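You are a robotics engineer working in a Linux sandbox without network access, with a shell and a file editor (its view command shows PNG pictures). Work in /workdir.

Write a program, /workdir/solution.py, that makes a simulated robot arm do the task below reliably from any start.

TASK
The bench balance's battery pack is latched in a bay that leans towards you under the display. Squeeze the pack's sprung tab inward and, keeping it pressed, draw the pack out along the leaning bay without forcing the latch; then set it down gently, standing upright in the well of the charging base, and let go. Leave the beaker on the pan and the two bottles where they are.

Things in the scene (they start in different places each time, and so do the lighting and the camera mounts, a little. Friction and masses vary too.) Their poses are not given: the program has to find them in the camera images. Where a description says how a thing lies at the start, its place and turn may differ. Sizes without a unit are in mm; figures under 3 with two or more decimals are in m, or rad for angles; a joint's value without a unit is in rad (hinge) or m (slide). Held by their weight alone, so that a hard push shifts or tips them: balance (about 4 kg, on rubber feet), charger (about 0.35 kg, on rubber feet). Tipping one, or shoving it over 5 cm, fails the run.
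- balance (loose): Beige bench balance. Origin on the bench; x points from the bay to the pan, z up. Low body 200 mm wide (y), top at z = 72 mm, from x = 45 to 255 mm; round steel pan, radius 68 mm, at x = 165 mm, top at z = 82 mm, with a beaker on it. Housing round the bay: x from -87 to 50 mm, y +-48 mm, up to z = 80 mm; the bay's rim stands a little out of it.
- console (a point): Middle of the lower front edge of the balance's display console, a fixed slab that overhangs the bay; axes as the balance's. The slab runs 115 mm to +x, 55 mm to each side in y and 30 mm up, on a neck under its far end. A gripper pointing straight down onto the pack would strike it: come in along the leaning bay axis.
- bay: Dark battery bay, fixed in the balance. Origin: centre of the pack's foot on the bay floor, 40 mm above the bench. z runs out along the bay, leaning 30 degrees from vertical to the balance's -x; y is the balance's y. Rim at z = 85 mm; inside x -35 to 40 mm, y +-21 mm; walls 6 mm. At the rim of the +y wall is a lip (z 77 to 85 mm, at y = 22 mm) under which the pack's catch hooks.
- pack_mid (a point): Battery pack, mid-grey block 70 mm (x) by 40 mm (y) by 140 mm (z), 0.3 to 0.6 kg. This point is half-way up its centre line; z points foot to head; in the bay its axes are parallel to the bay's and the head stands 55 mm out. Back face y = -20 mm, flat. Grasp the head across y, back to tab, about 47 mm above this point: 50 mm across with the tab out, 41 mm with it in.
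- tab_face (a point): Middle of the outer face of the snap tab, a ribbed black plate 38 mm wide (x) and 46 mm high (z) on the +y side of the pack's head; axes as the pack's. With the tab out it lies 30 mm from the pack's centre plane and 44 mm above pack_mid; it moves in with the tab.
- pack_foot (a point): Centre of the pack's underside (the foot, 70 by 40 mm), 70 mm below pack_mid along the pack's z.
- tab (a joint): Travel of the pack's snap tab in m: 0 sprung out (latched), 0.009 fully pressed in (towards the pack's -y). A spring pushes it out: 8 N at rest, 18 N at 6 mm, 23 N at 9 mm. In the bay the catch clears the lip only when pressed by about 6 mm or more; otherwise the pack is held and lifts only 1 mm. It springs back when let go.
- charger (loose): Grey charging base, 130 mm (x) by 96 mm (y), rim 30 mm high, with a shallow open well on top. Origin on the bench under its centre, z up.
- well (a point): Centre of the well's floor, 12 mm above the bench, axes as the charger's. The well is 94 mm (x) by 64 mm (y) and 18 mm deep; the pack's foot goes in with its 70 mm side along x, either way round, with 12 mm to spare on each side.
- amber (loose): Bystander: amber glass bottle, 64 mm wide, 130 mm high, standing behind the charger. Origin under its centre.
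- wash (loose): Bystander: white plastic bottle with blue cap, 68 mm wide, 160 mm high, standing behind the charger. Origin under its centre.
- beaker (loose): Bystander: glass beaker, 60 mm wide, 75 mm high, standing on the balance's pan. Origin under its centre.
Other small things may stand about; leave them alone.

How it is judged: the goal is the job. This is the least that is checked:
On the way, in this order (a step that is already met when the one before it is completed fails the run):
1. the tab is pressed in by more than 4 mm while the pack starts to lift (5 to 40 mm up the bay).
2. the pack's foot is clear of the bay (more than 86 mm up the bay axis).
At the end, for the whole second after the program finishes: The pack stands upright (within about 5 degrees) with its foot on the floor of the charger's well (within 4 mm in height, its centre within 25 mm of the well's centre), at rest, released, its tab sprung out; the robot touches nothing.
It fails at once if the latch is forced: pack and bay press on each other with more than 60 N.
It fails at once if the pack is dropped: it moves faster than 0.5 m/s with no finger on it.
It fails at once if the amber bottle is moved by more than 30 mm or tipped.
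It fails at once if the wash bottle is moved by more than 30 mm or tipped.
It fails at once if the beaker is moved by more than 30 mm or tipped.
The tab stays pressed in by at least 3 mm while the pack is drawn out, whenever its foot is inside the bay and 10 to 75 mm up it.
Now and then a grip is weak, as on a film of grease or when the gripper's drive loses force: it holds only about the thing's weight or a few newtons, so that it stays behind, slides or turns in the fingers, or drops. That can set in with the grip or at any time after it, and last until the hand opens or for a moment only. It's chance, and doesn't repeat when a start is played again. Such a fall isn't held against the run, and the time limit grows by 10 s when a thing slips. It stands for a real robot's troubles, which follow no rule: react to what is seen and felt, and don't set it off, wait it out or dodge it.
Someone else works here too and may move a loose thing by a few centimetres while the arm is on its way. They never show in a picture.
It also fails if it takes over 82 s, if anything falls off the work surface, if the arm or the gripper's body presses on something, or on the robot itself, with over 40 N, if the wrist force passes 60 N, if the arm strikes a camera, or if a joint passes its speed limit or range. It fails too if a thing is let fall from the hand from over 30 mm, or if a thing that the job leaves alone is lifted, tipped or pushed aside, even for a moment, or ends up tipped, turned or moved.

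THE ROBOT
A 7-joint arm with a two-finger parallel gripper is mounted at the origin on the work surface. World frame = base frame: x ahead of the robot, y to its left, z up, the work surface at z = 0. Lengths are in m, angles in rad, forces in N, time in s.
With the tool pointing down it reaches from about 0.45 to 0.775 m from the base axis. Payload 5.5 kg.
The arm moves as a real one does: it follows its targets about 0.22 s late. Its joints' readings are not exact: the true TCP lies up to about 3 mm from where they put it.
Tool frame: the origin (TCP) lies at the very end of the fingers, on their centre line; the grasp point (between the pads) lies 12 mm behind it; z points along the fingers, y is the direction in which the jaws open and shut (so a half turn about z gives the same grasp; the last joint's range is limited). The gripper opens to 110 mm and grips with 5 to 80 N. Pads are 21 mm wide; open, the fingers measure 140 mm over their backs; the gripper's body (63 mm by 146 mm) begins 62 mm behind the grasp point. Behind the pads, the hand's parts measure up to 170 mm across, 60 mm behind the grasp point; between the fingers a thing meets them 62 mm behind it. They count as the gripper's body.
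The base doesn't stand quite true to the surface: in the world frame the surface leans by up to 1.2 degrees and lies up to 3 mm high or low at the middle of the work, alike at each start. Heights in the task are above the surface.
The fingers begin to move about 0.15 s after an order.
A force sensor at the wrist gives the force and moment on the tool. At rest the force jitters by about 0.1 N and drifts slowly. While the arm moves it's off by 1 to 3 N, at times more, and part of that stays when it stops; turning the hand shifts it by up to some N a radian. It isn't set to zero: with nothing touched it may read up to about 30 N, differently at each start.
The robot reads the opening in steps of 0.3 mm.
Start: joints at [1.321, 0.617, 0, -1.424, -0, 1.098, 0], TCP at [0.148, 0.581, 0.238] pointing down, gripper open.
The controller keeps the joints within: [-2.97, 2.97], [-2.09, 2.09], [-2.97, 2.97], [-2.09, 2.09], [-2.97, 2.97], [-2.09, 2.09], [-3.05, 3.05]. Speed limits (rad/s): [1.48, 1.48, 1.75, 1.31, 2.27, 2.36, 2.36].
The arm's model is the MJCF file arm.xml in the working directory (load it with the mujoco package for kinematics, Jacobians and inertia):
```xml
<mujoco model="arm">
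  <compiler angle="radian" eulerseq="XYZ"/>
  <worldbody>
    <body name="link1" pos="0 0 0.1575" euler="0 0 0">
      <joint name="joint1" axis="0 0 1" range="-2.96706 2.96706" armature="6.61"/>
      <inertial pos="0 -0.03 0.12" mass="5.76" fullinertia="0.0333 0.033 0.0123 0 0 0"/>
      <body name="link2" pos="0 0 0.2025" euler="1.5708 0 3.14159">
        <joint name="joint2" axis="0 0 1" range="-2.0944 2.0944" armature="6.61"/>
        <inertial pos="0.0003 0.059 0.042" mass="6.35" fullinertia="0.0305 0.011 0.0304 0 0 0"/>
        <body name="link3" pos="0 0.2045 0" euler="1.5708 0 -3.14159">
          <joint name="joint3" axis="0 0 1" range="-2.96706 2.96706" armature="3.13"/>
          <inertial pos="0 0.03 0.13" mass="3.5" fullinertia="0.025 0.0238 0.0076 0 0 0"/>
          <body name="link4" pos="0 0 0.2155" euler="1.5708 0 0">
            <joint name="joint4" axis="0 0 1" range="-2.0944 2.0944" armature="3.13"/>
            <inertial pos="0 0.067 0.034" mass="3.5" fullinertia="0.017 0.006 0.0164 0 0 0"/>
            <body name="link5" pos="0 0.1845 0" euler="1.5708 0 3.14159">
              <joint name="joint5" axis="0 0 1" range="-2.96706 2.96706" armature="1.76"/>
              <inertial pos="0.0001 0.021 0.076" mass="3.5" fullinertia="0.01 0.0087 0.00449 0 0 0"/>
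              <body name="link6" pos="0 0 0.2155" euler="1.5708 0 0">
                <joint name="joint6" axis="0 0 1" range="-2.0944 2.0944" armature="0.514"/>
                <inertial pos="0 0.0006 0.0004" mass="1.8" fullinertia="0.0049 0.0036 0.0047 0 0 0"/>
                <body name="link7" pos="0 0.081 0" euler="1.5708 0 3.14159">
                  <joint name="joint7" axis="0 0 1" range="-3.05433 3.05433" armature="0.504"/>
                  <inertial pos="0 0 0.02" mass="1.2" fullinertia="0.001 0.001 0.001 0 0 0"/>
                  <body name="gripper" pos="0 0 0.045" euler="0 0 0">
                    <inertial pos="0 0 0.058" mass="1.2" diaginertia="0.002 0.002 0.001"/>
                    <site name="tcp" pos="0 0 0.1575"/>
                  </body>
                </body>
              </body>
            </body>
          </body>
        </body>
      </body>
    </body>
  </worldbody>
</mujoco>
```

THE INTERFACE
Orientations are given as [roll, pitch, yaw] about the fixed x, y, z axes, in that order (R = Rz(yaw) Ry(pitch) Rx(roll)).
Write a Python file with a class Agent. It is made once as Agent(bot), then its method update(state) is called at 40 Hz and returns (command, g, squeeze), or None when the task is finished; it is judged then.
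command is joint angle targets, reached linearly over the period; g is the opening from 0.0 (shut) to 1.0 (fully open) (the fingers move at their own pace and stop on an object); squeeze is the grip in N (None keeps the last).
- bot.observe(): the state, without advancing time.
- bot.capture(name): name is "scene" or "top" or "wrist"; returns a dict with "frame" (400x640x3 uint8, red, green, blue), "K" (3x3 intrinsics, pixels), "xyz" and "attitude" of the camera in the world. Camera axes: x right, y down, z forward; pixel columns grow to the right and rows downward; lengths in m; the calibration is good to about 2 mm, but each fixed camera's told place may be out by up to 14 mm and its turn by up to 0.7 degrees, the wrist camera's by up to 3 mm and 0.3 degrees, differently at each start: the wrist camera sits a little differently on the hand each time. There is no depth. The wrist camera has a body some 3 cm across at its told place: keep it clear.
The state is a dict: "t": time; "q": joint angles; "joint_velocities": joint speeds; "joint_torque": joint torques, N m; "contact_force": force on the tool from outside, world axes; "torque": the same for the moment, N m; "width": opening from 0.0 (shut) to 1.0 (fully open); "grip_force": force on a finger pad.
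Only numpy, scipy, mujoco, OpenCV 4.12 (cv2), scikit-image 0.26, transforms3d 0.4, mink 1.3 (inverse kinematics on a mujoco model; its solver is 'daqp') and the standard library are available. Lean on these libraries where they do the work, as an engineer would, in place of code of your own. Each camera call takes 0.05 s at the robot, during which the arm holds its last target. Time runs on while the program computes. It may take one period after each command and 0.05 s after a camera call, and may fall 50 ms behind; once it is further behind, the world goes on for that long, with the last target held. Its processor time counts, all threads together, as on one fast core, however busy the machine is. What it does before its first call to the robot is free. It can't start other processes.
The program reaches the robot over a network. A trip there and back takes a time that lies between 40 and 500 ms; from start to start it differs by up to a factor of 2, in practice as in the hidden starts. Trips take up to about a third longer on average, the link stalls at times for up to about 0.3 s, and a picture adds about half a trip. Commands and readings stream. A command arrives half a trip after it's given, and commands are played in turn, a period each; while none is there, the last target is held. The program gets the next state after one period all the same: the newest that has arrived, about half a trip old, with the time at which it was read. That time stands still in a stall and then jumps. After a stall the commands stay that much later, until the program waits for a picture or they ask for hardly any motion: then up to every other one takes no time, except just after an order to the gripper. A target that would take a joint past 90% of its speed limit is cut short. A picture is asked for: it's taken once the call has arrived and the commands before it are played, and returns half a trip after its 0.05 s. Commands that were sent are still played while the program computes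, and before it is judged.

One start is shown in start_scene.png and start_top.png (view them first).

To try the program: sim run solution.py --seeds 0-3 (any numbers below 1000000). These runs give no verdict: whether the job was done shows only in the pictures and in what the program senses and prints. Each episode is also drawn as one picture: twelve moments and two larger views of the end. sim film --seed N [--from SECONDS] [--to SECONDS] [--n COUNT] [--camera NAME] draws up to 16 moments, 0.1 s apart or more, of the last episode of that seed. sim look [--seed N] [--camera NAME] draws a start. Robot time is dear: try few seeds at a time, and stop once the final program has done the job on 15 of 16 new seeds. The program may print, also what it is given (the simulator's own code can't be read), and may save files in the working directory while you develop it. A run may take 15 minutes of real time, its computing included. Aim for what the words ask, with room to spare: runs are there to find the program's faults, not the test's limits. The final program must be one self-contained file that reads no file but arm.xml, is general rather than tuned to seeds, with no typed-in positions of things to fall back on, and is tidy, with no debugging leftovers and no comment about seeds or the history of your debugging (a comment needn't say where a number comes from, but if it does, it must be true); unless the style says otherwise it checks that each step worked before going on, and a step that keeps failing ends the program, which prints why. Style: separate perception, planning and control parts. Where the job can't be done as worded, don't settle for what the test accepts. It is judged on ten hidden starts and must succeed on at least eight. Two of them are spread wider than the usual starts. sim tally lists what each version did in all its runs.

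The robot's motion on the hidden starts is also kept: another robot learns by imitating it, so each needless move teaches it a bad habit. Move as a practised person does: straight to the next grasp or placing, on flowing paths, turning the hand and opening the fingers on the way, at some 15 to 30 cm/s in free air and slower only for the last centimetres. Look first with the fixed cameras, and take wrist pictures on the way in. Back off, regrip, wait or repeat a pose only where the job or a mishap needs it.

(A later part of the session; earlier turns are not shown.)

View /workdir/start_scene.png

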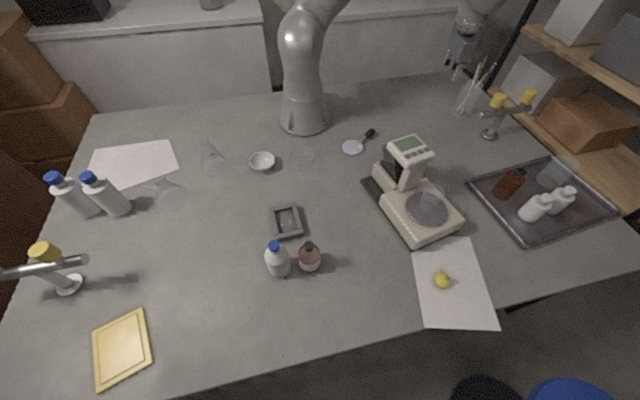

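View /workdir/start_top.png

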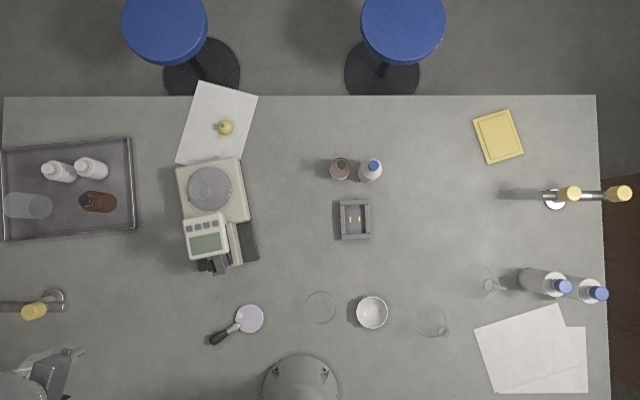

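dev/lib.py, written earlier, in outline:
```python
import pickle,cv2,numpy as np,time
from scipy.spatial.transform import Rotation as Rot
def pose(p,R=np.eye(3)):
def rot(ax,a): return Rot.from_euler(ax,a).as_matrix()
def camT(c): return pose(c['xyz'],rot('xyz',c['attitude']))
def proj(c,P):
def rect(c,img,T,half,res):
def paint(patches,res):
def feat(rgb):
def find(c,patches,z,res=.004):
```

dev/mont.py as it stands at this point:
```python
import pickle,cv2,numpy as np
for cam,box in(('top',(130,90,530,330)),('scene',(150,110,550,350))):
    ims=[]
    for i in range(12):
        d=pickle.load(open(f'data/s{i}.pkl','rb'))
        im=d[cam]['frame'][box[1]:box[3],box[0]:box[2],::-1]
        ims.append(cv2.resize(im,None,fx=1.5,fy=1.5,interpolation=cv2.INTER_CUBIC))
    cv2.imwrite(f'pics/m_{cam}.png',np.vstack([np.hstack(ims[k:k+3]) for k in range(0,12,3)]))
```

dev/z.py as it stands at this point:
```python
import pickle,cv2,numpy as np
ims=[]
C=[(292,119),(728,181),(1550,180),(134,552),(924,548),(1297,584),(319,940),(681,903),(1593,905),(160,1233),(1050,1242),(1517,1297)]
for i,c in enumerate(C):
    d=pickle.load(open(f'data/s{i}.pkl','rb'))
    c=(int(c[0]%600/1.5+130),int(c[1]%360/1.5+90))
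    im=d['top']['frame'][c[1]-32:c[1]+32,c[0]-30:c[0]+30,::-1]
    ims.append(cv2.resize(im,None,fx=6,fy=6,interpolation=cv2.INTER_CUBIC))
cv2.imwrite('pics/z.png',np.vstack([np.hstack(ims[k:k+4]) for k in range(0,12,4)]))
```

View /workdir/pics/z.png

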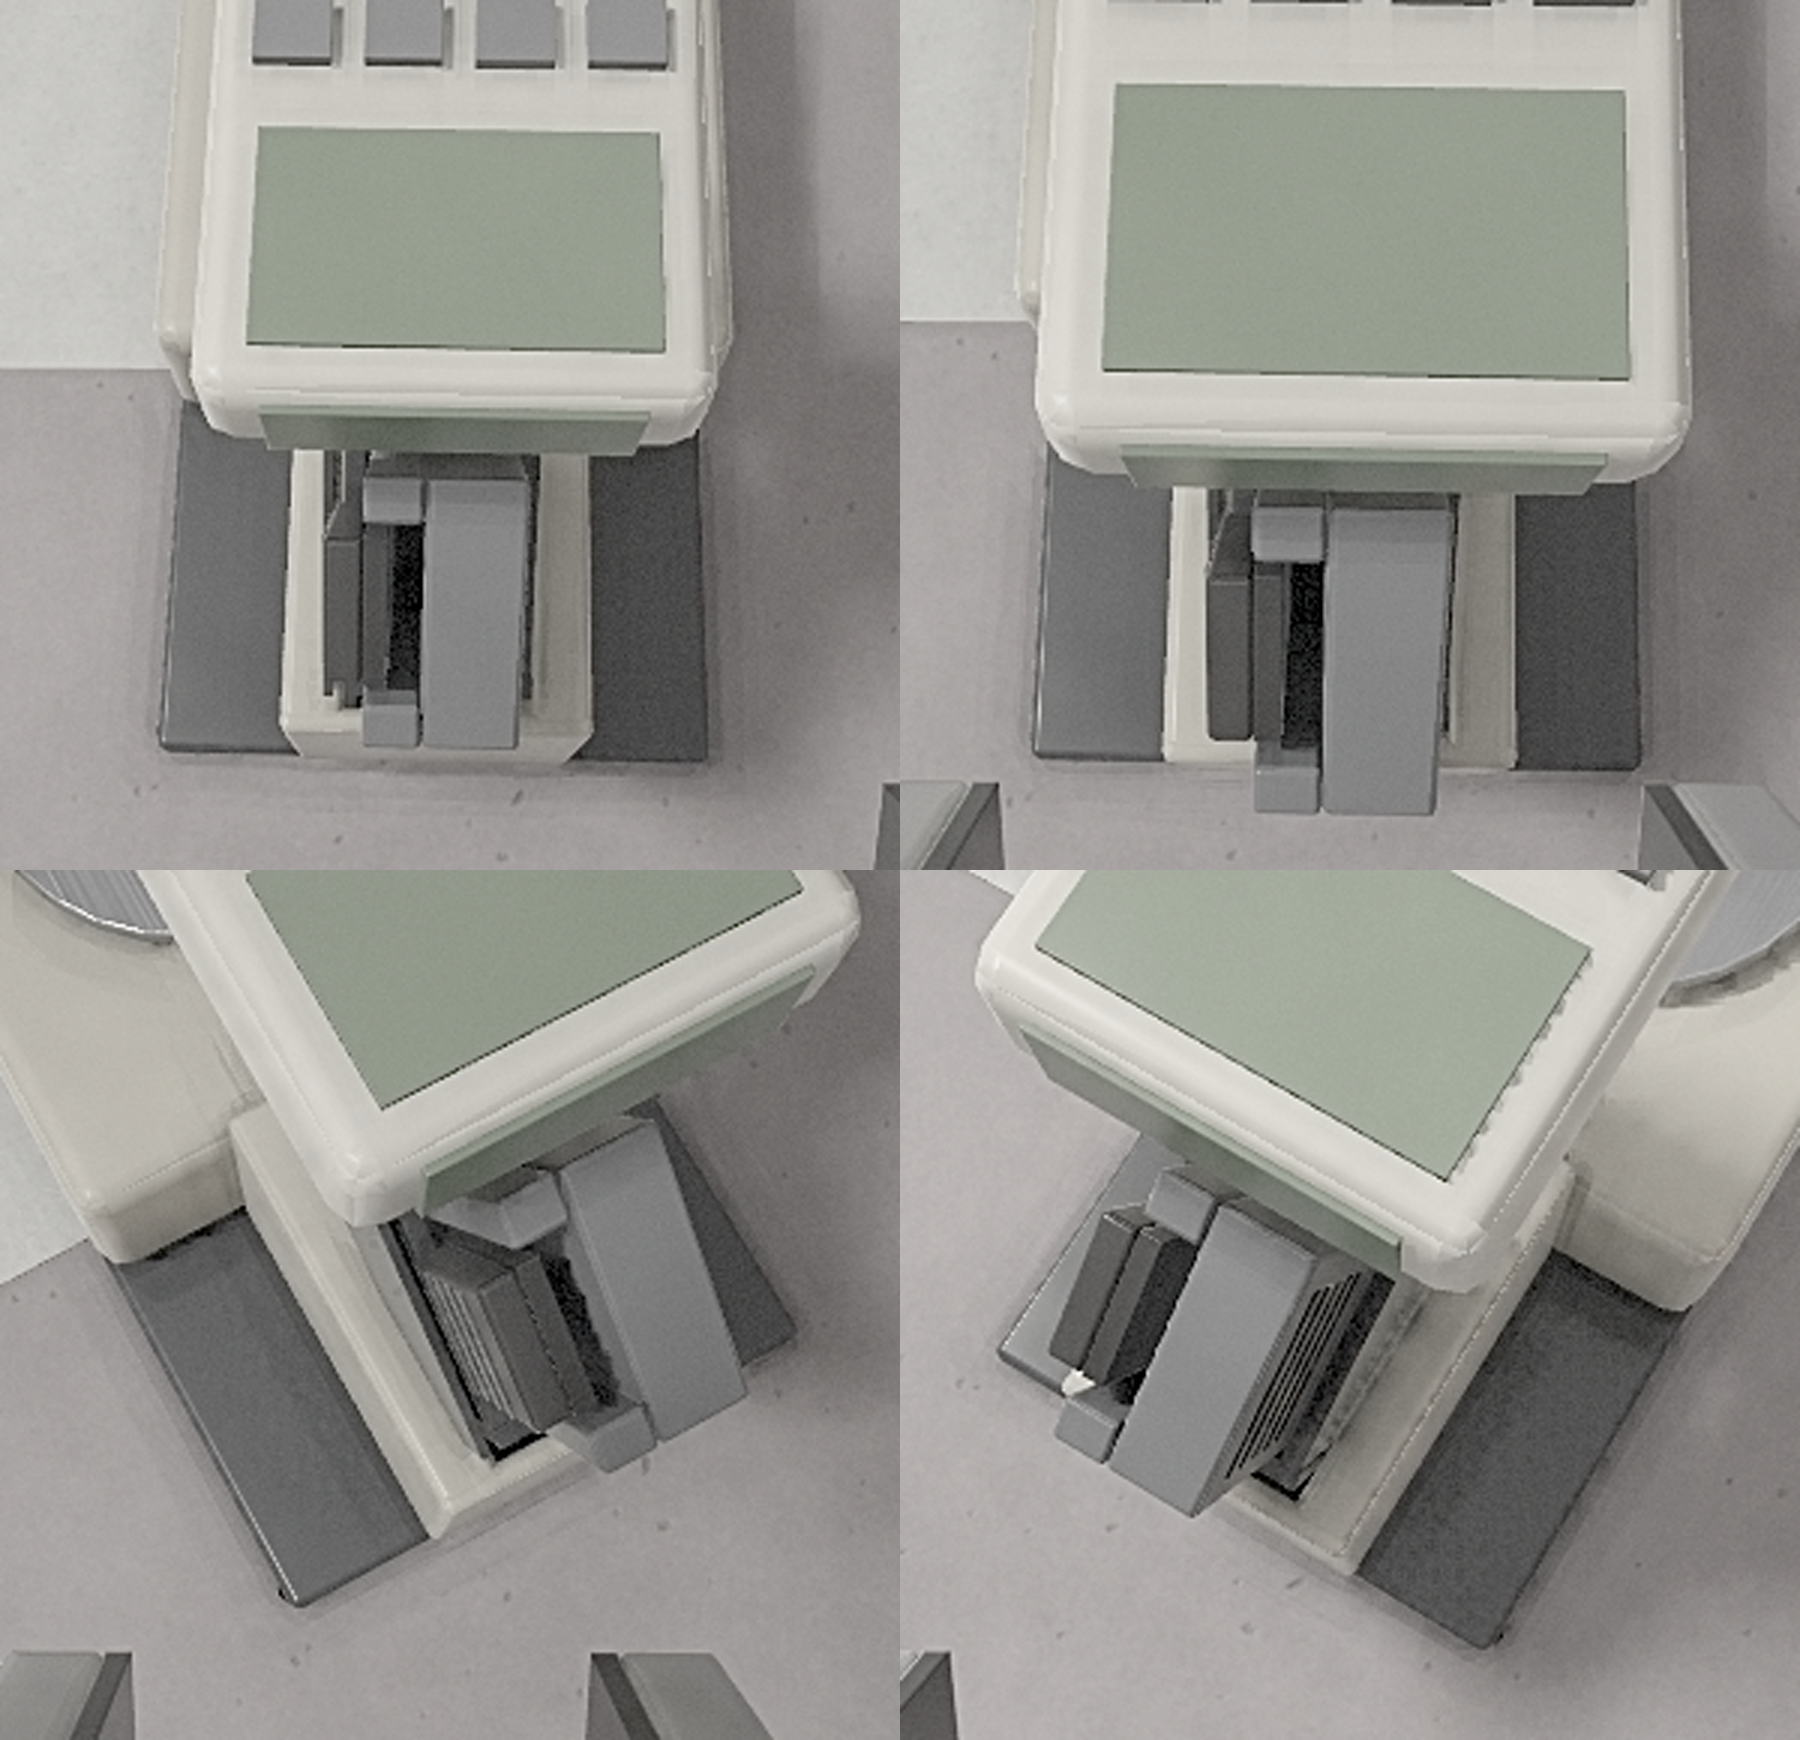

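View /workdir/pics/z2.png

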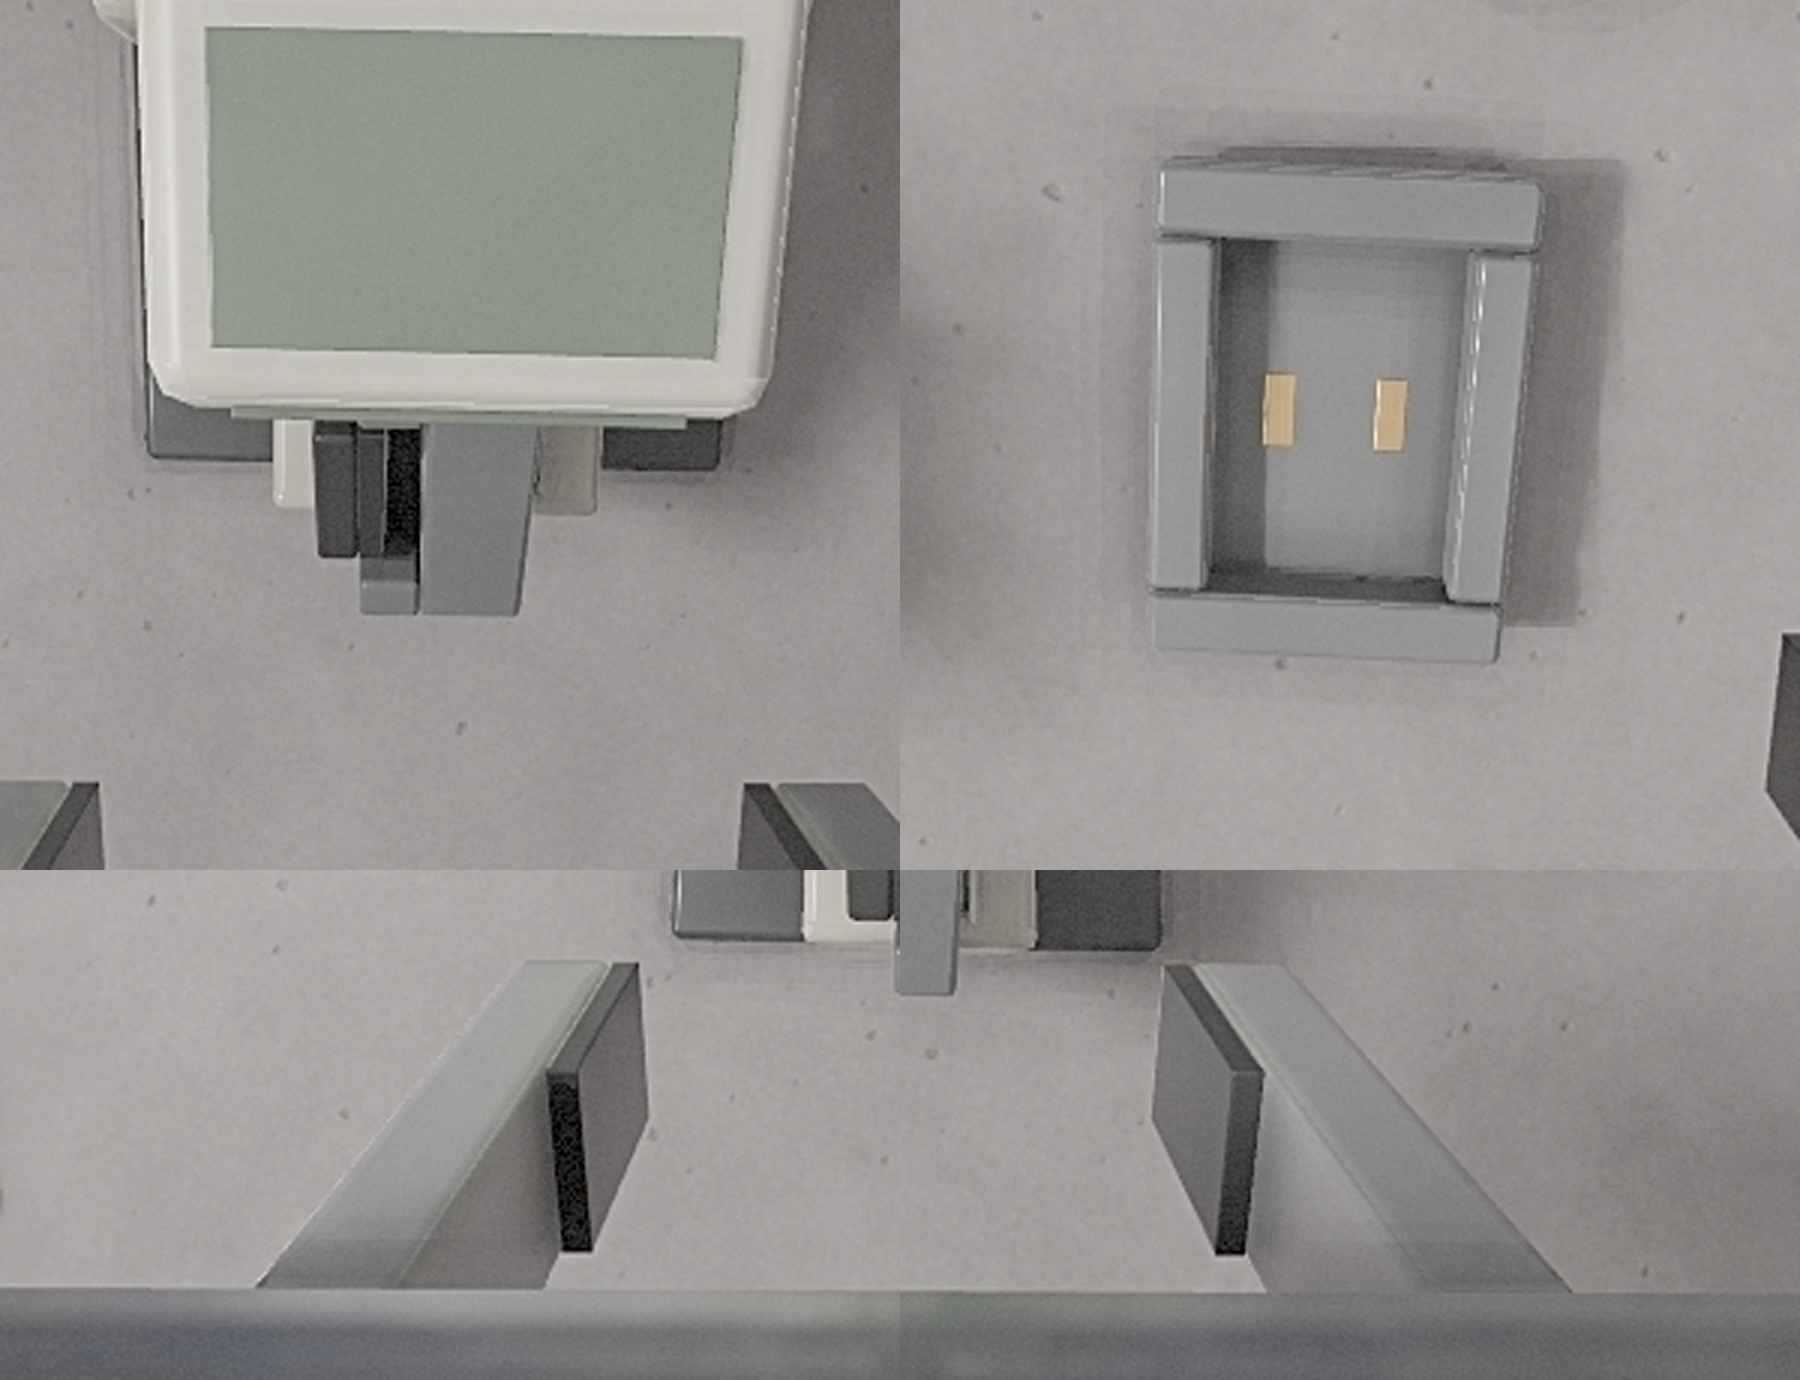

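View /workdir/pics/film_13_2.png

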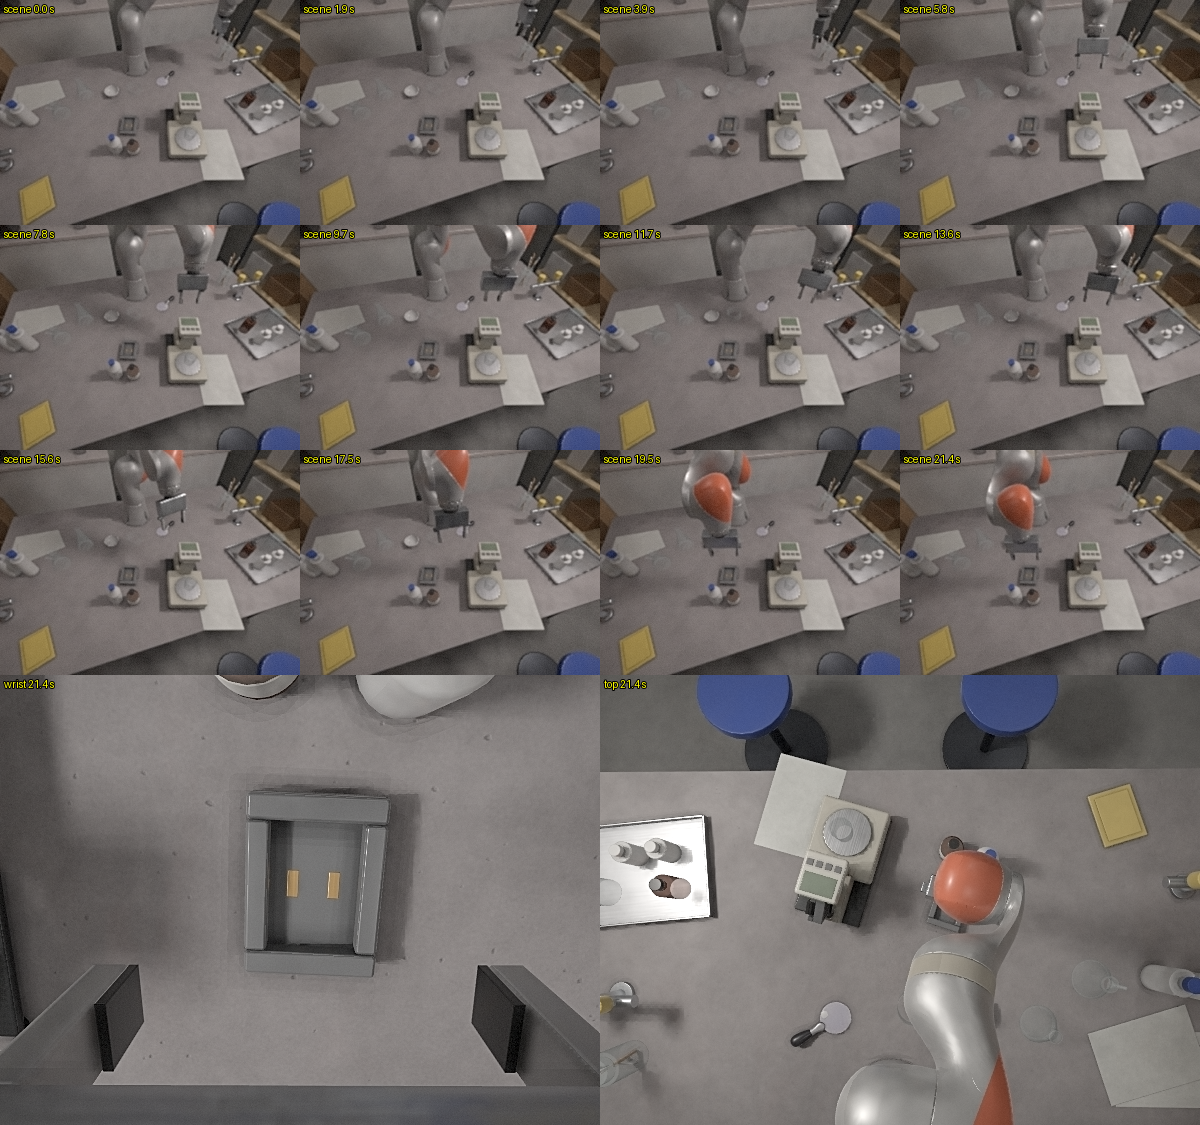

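```bash
cd /workdir; cat > dev/m2.py <<'E'
from lib import *
from scipy.optimize import least_squares
d=pickle.load(open('data/ex2.pkl','rb'))
O={1:((180,0),(0,0),dict(dfl=(259,127),dfr=(659,134),dnr=(665,351),dnl=(247,343),pnl=(364,746),pnr=(516,748),pfl=(365,478),pfr=(528,480),bl=(160,749),br=(709,760),ftl=(260,407),ftr=(650,413),fbl=(267,449),fbr=(636,455),kl=(252,62),kr=(668,66))),
2:((180,0),(900,0),dict(dfl=(1116,84),dfr=(1624,91),dnr=(1630,378),dnl=(1103,369),pnl=(1255,811),pnr=(1435,815),pfl=(1253,506),pfr=(1451,509),bl=(1033,756),br=(1641,768),ftl=(1119,446),ftr=(1607,454),fbl=(1136,487),fbr=(1586,494),tnl=(1208,741),tfl=(1206,580))),
4:((200,0),(0,870),dict(dnl=(382,1108),dnr=(802,890),pnl=(609,1473),pnr=(746,1392),pfr=(651,1119),bl=(295,1604),br=(797,1335),ftr=(815,966),ftl=(424,1172),tfl=(480,1288),tnl=(541,1432))),
5:((150,0),(900,870),dict(dnl=(1036,947),dnr=(1447,1178),dfr=(1591,950),pnl=(1055,1434),pnr=(1192,1515),pfr=(1316,1258),pfl=(1168,1168),bl=(997,1355),br=(1490,1648),ftl=(1017,1028),ftr=(1402,1243),tfl=(1105,1212),tnl=(1049,1354))),
3:((180,0),(0,0),dict(dfl=(206,28),dfr=(742,38),dnr=(716,358),dnl=(212,347),pnl=(361,613),pnr=(518,616),bl=(148,458),br=(720,470),ftl=(231,407),ftr=(686,416),tnl=(319,556)))}
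BAY=pose([0,0,.04],rot('y',-np.pi/6))
names='d0 d1 dy dz bx by bz fx fy f0 f1 kx ky tx ty tz px py'.split()
x0=np.array([-.027,.022,.042,.225,-.09,.1,.01,-.04,.04,.2,.22,.035,.044,.019,.03,.137,0,0])
def model(p):
    d0,d1,dy,dz,bx,by,bz,fx,fy,f0,f1,kx,ky,tx,ty,tz,px,py=p
    b=lambda x,y,z:(BAY@[x+px,y+py,z,1])[:3]
    return dict(dfl=(d1,dy,dz),dfr=(d1,-dy,dz),dnr=(d0,-dy,dz),dnl=(d0,dy,dz),pnl=b(-.0345,.0195,.14),pnr=b(-.0345,-.0195,.14),pfl=b(.0345,.0195,.14),pfr=b(.0345,-.0195,.14),bl=(bx,by,bz),br=(bx,-by,bz),ftl=(fx,fy,f1),ftr=(fx,-fy,f1),fbl=(fx,fy,f0),fbr=(fx,-fy,f0),kl=(kx,ky,dz+.001),kr=(kx,-ky,dz+.001),tnl=b(-tx,ty,tz),tfl=b(tx,ty,tz))
def D(v): return pose(v[:3],Rot.from_rotvec(v[3:]).as_matrix())
def res(x):
    M=model(x[12:]);B=d['B']@D(x[:6]);r=[]
    for k,(c0,o,ob) in O.items():
        c=d['pics'][k];T=np.linalg.inv(camT(c)@D(x[6:12]))@B
        for n,u in ob.items():
            X=(T@[*M[n],1])[:3];r+=list((c['K']@X/X[2])[:2]-((np.array(u)-o+.5)/3-.5+c0))
    return np.r_[r,x[6:9]/.002*.5,x[9:12]/.003*.5,x[-2]/.0003*.5]
s=least_squares(res,np.r_[np.zeros(12),x0],x_scale=.001)
sd=np.sqrt(np.diag(np.linalg.inv(s.jac.T@s.jac)))*np.std(s.fun)
print(np.std(s.fun),(s.x[:12]*1e3).round(1),(sd[:12]*1e3).round(1));print([(n,float(round(v*1e3,1)),float(round(e*1e3,1))) for n,v,e in zip(names,s.x[12:],sd[12:])])
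print(d['B']@D(s.x[:6]))
L=d['log'];t=np.array([l['t'] for l in L]);print(np.unique(np.diff(t).round(3),return_counts=True))
for c in d['pics']: print(c['state']['width'],c['state']['contact_force'].round(2),c['state']['torque'].round(3))
E
python dev/m2.py
```

```text
0.5759649530806704 [ -6.7 -12.8  -5.6  -8.6   6.9 -20.2   1.4  -0.7  -3.2   1.4  -3.5   1.7] [1.1 0.4 0.7 1.6 5.9 2.3 0.4 0.6 0.6 1.8 1.4 2.2]
[('d0', -30.6, 0.5), ('d1', 19.5, 0.5), ('dy', 42.5, 0.1), ('dz', 228.7, 0.6), ('bx', -82.4, 0.9), ('by', 99.4, 0.4), ('bz', 8.8, 1.4), ('fx', -41.8, 0.5), ('fy', 40.6, 0.1), ('f0', 199.7, 0.9), ('f1', 221.6, 0.5), ('kx', 35.6, 0.6), ('ky', 44.8, 0.3), ('tx', 18.4, 0.2), ('ty', 29.3, 0.2), ('tz', 137.9, 0.4), ('px', -0.0, 0.3), ('py', 0.4, 0.1)]
[[ 0.96048415  0.27819027  0.0089644   0.60362509]
 [-0.27825099  0.96048695  0.0064189   0.16694227]
 [-0.00682452 -0.0086596   0.99993922 -0.00559581]
 [ 0.          0.          0.          1.        ]]
(array([0.   , 0.008, 0.017, 0.025, 0.033, 0.042, 0.05 , 0.083, 0.133,
       0.158, 0.167, 0.183, 0.192, 0.2  , 0.208, 0.225, 0.867]), array([ 24,  38, 121, 372, 101,  34,   9,   1,   1,   1,   2,   1,   2,
         1,   2,   1,   1]))
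0.9988235294117647 [-0.45 -1.65 -6.32] [-0.02  -0.088  0.026]
0.9988235294117647 [-0.65 -1.72 -6.3 ] [ 0.108  0.723 -0.003]
0.6991764705882353 [-0.65 -1.54 -6.51] [0.087 0.624 0.001]
0.6991764705882353 [-0.32 -1.95 -6.68] [-0.08   0.036 -0.008]
0.49941176470588233 [-0.12 -1.9  -6.33] [ 0.387  0.508 -0.014]
0.9988235294117647 [-0.44 -1.64 -6.06] [-0.231  0.563  0.009]
0.9988235294117647 [-0.44 -1.62 -6.42] [-0.083  0.04   0.006]
0.9988235294117647 [-0.39 -1.66 -6.95] [-0.086  0.039 -0.003]
```

```bash
cd /workdir; cat > dev/m3.py <<'E'
from lib import *
d=pickle.load(open('data/ex2.pkl','rb'))
def D(v): return pose(v[:3],Rot.from_rotvec(v[3:]).as_matrix())
dc=D(np.array([1.4,-0.7,-3.2,1.4,-3.5,1.7])/1e3)
B=d['B']@D(np.array([-6.7,-12.8,-5.6,-8.6,6.9,-20.2])/1e3)
def back(k,c0,u,T,ax,val):
    c=d['pics'][k];X=np.linalg.inv(T)@camT(c)@dc
    r=X[:3,:3]@np.linalg.inv(c['K'])@[*((np.array(u)+.5)/3-.5+c0),1];return ((X[:3,3]+r*(val-X[ax,3])/r[ax])*1e3).round(1)
BAY=B@pose([0,0,.04],rot('y',-np.pi/6))
for u in [(353,506),(421,506),(420,562),(352,560),(355,766),(419,766),(424,700),(430,520)]: print('head',back(2,(180,0),u,BAY,2,.14))
for u in [(308,741),(352,741),(384,740),(384,580),(306,580)]: print('tab',back(2,(180,0),u,BAY,2,.138))
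for u in [(268,760),(617,765),(272,495),(614,497)]: print('house',back(2,(180,0),u,B,2,.078))
import mujoco
m=mujoco.MjModel.from_xml_path('arm.xml');da=mujoco.MjData(m);da.qpos[:]=d['pics'][2]['state']['q'];mujoco.mj_forward(m,da)
Tt=pose(da.site_xpos[0],da.site_xmat[0].reshape(3,3))
for u in [(639,93),(648,246),(591,381),(578,201)]: print('padL',back(2,(0,230),u,Tt,1,.0385))
for u in [(264,96),(253,250),(316,384),(331,202)]: print('padR',back(2,(340,230),u,Tt,1,-.0385))
for u in [(639,93),(613,93),(525,92),(548,203),(578,201)]: print('padL',back(2,(0,230),u,Tt,0,-.0105))
C=d['C']
for u in [(367,374),(397,374),(394,445),(363,445),(477,379),(508,379),(504,451),(473,450)]: print('gold',back(7,(180,50),u,C,2,.012-.004))
for u in [(258,170),(643,182),(599,662),(254,648),(315,238),(567,252),(546,602),(308,590)]: print('rim',back(7,(180,50),u,C,2,.029-.004))
E
cd dev; ln -sf ../data ../arm.xml . ; python m3.py
```

```text
head [ 34.4  20.4 140. ]
head [ 34.6   6.8 140. ]
head [ 22.8   6.8 140. ]
head [ 23.   20.6 140. ]
head [-23.7  19.9 140. ]
head [-23.4   6.1 140. ]
head [ -7.8   5.4 140. ]
head [ 31.7   4.9 140. ]
tab [-18.9  30.2 138. ]
tab [-18.7  20.7 138. ]
tab [-18.3  13.8 138. ]
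tab [ 18.2  14.1 138. ]
tab [ 17.9  30.2 138. ]
house [-86.3  47.1  78. ]
house [-85.7 -48.   78. ]
house [-11.7  48.8  78. ]
house [-10.6 -47.8  78. ]
padL [-5.6 38.5  6.9]
padL [15.6 38.5  6. ]
padL [ 16.   38.5 -21.6]
padL [ -5.3  38.5 -20.7]
padR [-12.1 -38.5  -8.9]
padR [  7.1 -38.5  -9.4]
padR [  7.5 -38.5 -33.7]
padR [-11.9 -38.5 -32.9]
padL [-10.5  35.5  -4.4]
padL [-10.5  38.6  -4.4]
padL [-10.5  49.   -4.1]
padL [-10.5  38.2 -30.7]
padL [-10.5  35.4 -30.3]
gold [0.1 9.6 8. ]
gold [0.1 1.4 8. ]
gold [-19.9   2.3   8. ]
gold [-19.9  10.9   8. ]
gold [ -1.3 -20.3   8. ]
gold [ -1.3 -28.7   8. ]
gold [-21.6 -28.1   8. ]
gold [-21.3 -19.5   8. ]
rim [54.9 35.6 25. ]
rim [ 52.  -59.5  25. ]
rim [-77.1 -54.   25. ]
rim [-72.9  40.7  25. ]
rim [38.3 21.9 25. ]
rim [ 34.8 -41.3  25. ]
rim [-59.4 -38.9  25. ]
rim [-55.9  25.5  25. ]
```

```bash
cd /workdir; cat > solution.py <<'E'
"""Take the battery pack out of the balance's bay and stand it in the charger's well.

Perception fits edge models of the things to the pictures, Planner turns poses into timed
joint paths, Controller streams them and watches the sensors, and Agent runs the job.
"""
import itertools
from dataclasses import dataclass

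import cv2
import mink
import mujoco
import numpy as np
from scipy.interpolate import BSpline, CubicSpline
from scipy.spatial.transform import Rotation

cv2.setNumThreads(1)

MM = 1e-3
DEG = np.pi / 180
PERIOD = 0.025


class StepFailed(Exception):
    """A step of the job did not work and cannot be put right."""


# ======================================================================================
# Geometry
# ======================================================================================

def frame(xyz=(0, 0, 0), rpy=(0, 0, 0)):
    T = np.eye(4)
    T[:3, :3] = Rotation.from_euler("xyz", rpy).as_matrix()
    T[:3, 3] = xyz
    return T


def shift(x=0.0, y=0.0, z=0.0):
    T = np.eye(4)
    T[:3, 3] = x, y, z
    return T


def twists(vectors):
    """Transforms for rows of (translation, rotation vector)."""
    vectors = np.asarray(vectors, float)
    T = np.tile(np.eye(4), vectors.shape[:-1] + (1, 1))
    T[..., :3, :3] = Rotation.from_rotvec(vectors[..., 3:]).as_matrix()
    T[..., :3, 3] = vectors[..., :3]
    return T


def gap(A, B):
    """Translation and rotation vector from frame A to frame B, in A's axes."""
    D = inv(A) @ B
    return np.r_[D[:3, 3], Rotation.from_matrix(D[:3, :3]).as_rotvec()]


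def apply(T, points):
    return np.asarray(points) @ T[:3, :3].T + T[:3, 3]


def heading(T):
    return np.arctan2(T[1, 0], T[0, 0])


def tilt(T):
    return np.arccos(np.clip(T[2, 2], -1, 1))


def box(x, y, z):
    """Corners of a box whose extents are given in mm."""
    return np.array(list(itertools.product(x, y, z))) * MM


inv = np.linalg.inv

BAY_LEAN = 30 * DEG
BAY = frame((0, 0, 0.040), (0, -BAY_LEAN, 0))   # in the balance's frame
BAY_DEPTH = 0.085
CONSOLE_FRONT, CONSOLE_TOP = -0.042, 0.229      # measured in wrist pictures
WELL_FLOOR, WELL_RIM = 0.012, 0.030
JAW_STROKE = 0.110
PAD_SETBACK = 0.012                             # from the TCP to the grasp point

# The frame of a pack has its origin at pack_foot. The hand's frame has its origin at the grasp
# point, z back towards the wrist and x towards the wrist camera, so it is upright when the
# fingers point down.
HAND_IN_TOOL = frame((0, 0, -PAD_SETBACK), (0, np.pi, 0))
PACK_SOLID = box((-35, 35), (-20, 20), (0, 140))
CONSOLE_SOLID = box((-42, 74), (-55, 55), (197, 227))


# ======================================================================================
# Perception
# ======================================================================================

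GREY, GOLD = 0, 1


class Edges:
    """Points along an object's edges.

    A segment is (start, end, polarity, channel) in mm. Polarity is +1 if the channel is higher
    to the left of the segment, -1 if it is higher to the right, and 0 if that varies.
    """

    def __init__(self, segments, spacing):
        rows = []
        for start, end, polarity, channel in segments:
            start, span = np.array(start, float), np.subtract(end, start)
            length = np.linalg.norm(span)
            count = max(2, round(length / spacing))
            rows += [[*(start + span * (k + 1) / (count + 1)) * MM, *span / length, polarity, channel]
                     for k in range(count)]
        rows = np.array(rows)
        self.points, self.tangents = rows[:, :3], rows[:, 3:6]
        self.polarity, self.channel = rows[:, 6], rows[:, 7].astype(int)


def chain(corners, polarity=0, channel=GREY):
    return [(a, b, polarity, channel) for a, b in zip(corners, corners[1:])]


def outline(x, y, z, polarity=0, channel=GREY):
    """Level rectangle; polarity is +1 if the channel is higher inside."""
    corners = [(x[i], y[j], z) for i, j in ((0, 0), (1, 0), (1, 1), (0, 1), (0, 0))]
    return chain(corners, polarity, channel)


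def balance_edges():
    display = outline((-30.6, 19.5), (-42.5, 42.5), 228.7, -1)
    plate = (chain([(20, 99.5, 9), (-82.5, 99.5, 9), (-82.5, 62, 9)], -1)
             + chain([(-82.5, -62, 9), (-82.5, -99.5, 9), (20, -99.5, 9)], -1))
    housing = (chain([(-10, 47.7, 78), (-80, 47.7, 78)], 1)
               + chain([(-80, -47.7, 78), (-10, -47.7, 78)], 1))
    return Edges(display, 3), Edges(plate + housing, 8)


def charger_edges():
    contacts = (outline((-10, 10), (11, 19), 13, 1, GOLD) + outline((-10, 10), (-19, -11), 13, 1, GOLD))
    rim = outline((-47.5, 47.5), (-32.5, 32.5), 29, -1) + outline((-64.5, 64.5), (-47.5, 47.5), 28.5)
    return Edges(contacts, 2.5), Edges(rim, 8)


class Picture:
    """A calibrated picture, and the search and fit of edge models in it."""

    def __init__(self, shot, correction=np.eye(4)):
        self.rgb, self.K = shot["frame"], np.asarray(shot["K"])
        self.told = frame(shot["xyz"], shot["attitude"])
        self.camera = self.told @ correction
        self.hidden = np.zeros(self.rgb.shape[:2], np.uint8)
        red, green, blue = cv2.split(cv2.log(self.rgb.astype(np.float32) + 25))
        self.channels = np.stack([(red + green + blue) / 3, red - blue])

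    def project(self, points):
        rays = apply(inv(self.camera), points) @ self.K.T
        return rays[..., :2] / rays[..., 2:]

    def silhouette(self, corners, margin=3):
        """Mask of a convex solid."""
        mask = np.zeros_like(self.hidden)
        hull = cv2.convexHull(np.clip(self.project(corners), -4000, 4000).round().astype(np.int32))
        cv2.fillConvexPoly(mask, hull, 1)
        cv2.polylines(mask, [hull], True, 1, 2 * margin)
        return mask

    def pixels_and_normals(self, edges, pose):
        pixels = self.project(apply(pose, edges.points))
        along = self.project(apply(pose, edges.points + MM * edges.tangents)) - pixels
        return pixels, along[:, ::-1] * [1, -1] / np.linalg.norm(along, axis=1, keepdims=True)

    def sample(self, image, pixels):
        return cv2.remap(image, pixels.astype(np.float32), None, cv2.INTER_LINEAR,
                         borderMode=cv2.BORDER_REPLICATE)

    def in_sight(self, pixels, hidden):
        return cv2.remap(hidden, pixels.astype(np.float32)[None], None, cv2.INTER_NEAREST,
                         borderValue=1)[0] == 0

    def match(self, edges, pose, reach, hidden):
        """Look across each edge point for the edge in the picture.

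        Returns the points' pixels and normals, the offsets found and their contrast (0 if the
        point is out of sight).
        """
        pixels, normals = self.pixels_and_normals(edges, pose)
        steps = np.arange(-reach - 1, reach + 1.25, 0.5)
        lines = pixels[:, None] + steps[:, None] * normals[:, None]
        side = normals[:, None, ::-1] * [1, -1]
        profiles = np.zeros(lines.shape[:2])
        for channel in np.unique(edges.channel):
            rows = edges.channel == channel
            profiles[rows] = np.mean([self.sample(self.channels[channel], (lines + k * side)[rows])
                                      for k in (-1.5, 0, 1.5)], axis=0)
        slope, steps = profiles[:, 4:] - profiles[:, :-4], steps[2:-2]
        polarity = edges.polarity[:, None]
        slope = np.where(polarity == 0, np.abs(slope), polarity * slope)
        best = np.argmax(slope * (1 - 0.5 * (steps / reach) ** 2), axis=1).clip(1, len(steps) - 2)
        before, peak, after = (slope[np.arange(len(best)), best + k] for k in (-1, 0, 1))
        fraction = (0.5 * (after - before) / np.maximum(2 * peak - before - after, 1e-4)).clip(-1, 1)
        return pixels, normals, steps[best] + 0.5 * fraction, peak.clip(0) * self.in_sight(pixels, hidden)
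E
cat > dev/m4.py <<'E'
import sys;sys.path.insert(0,'/workdir')
from solution import *
import pickle
from scipy.optimize import least_squares
m=mujoco.MjModel.from_xml_path('arm.xml');da=mujoco.MjData(m)
def pads(w,hx=10.5,tip=-12,rear=13.5,t=3):
    s=[]
    for k in(1,-1):
        y=k*w/2;o=k*(w/2+t)
        c=[(hx,o,tip),(hx,y,tip),(-hx,y,tip),(-hx,y,rear),(-hx,o,rear)]
        s+=chain(c,k)
        s+=chain([(hx,o,rear),(hx,o,tip)],k)[:0]
    return s
ims=[]
for i in range(12):
    d=pickle.load(open(f'data/s{i}.pkl','rb'));p=Picture(d['wrist'])
    da.qpos[:]=d['state']['q'];mujoco.mj_forward(m,da);T=np.eye(4);T[:3,:3]=da.site_xmat[0].reshape(3,3);T[:3,3]=da.site_xpos[0];H=T@HAND_IN_TOOL
    E=Edges(pads(110),1.5);x=np.zeros(6)
    for reach in(14,8,4,2.5):
        px,n,off,c=p.match(E,H@twists(x),reach,p.hidden);tg=px+n*off[:,None];w=np.minimum(c/.15,1)
        s=least_squares(lambda v:np.r_[w*((p.project(apply(H@twists(v),E.points))-tg)*n).sum(1),v[3:]/.003*2],x,loss='cauchy',f_scale=reach/4,x_scale=1e-3);x=s.x
    print(i,(x*1e3).round(2),np.std(s.fun).round(2),(c>.1).mean().round(2))
    if i<4:
        im=cv2.resize(np.clip(255*(p.rgb[...,::-1]/255.)**.7,0,255).astype(np.uint8),None,fx=5,fy=5,interpolation=cv2.INTER_CUBIC)
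        for u in p.project(apply(H@twists(x),E.points)): cv2.circle(im,tuple(((u+.5)*5).astype(int)),2,(0,0,255),-1)
        ims.append(np.hstack([im[1230:1880,500:950],im[1230:1880,2250:2700]]))
cv2.imwrite('pics/z.png',np.vstack([np.hstack(ims[:2]),np.hstack(ims[2:])]))
E
python dev/m4.py
```

View /workdir/pics/z.png

```text
0 [-1.99 -1.73  0.28  0.15  0.01  5.96] 0.61 1.0
1 [-1.65  1.22 -0.25  0.12  0.02  3.38] 0.54 1.0
2 [-2.65 -1.26 -1.04 -0.43  0.02 -2.11] 0.46 1.0
3 [-0.19 -0.86  0.72  0.45  0.02  1.61] 0.46 1.0
4 [ 0.2  -0.83 -3.04  0.12  0.05  5.9 ] 0.69 1.0
5 [ 1.63 -1.58 -1.93 -0.11  0.02 -0.18] 0.38 1.0
6 [-0.46 -1.72  1.57  0.2   0.02  4.09] 0.55 1.0
7 [-0.5  -0.    0.12  0.11  0.03  3.36] 0.46 1.0
8 [-1.22  0.18 -0.09 -0.51  0.02 -1.32] 0.43 1.0
9 [-0.48 -2.09  0.04  0.26 -0.03  0.69] 0.52 1.0
10 [-2.17  1.1  -2.06  0.25 -0.    3.63] 0.51 1.0
11 [-2.69 -1.8  -1.6  -0.17  0.02  0.01] 0.5 1.0
```

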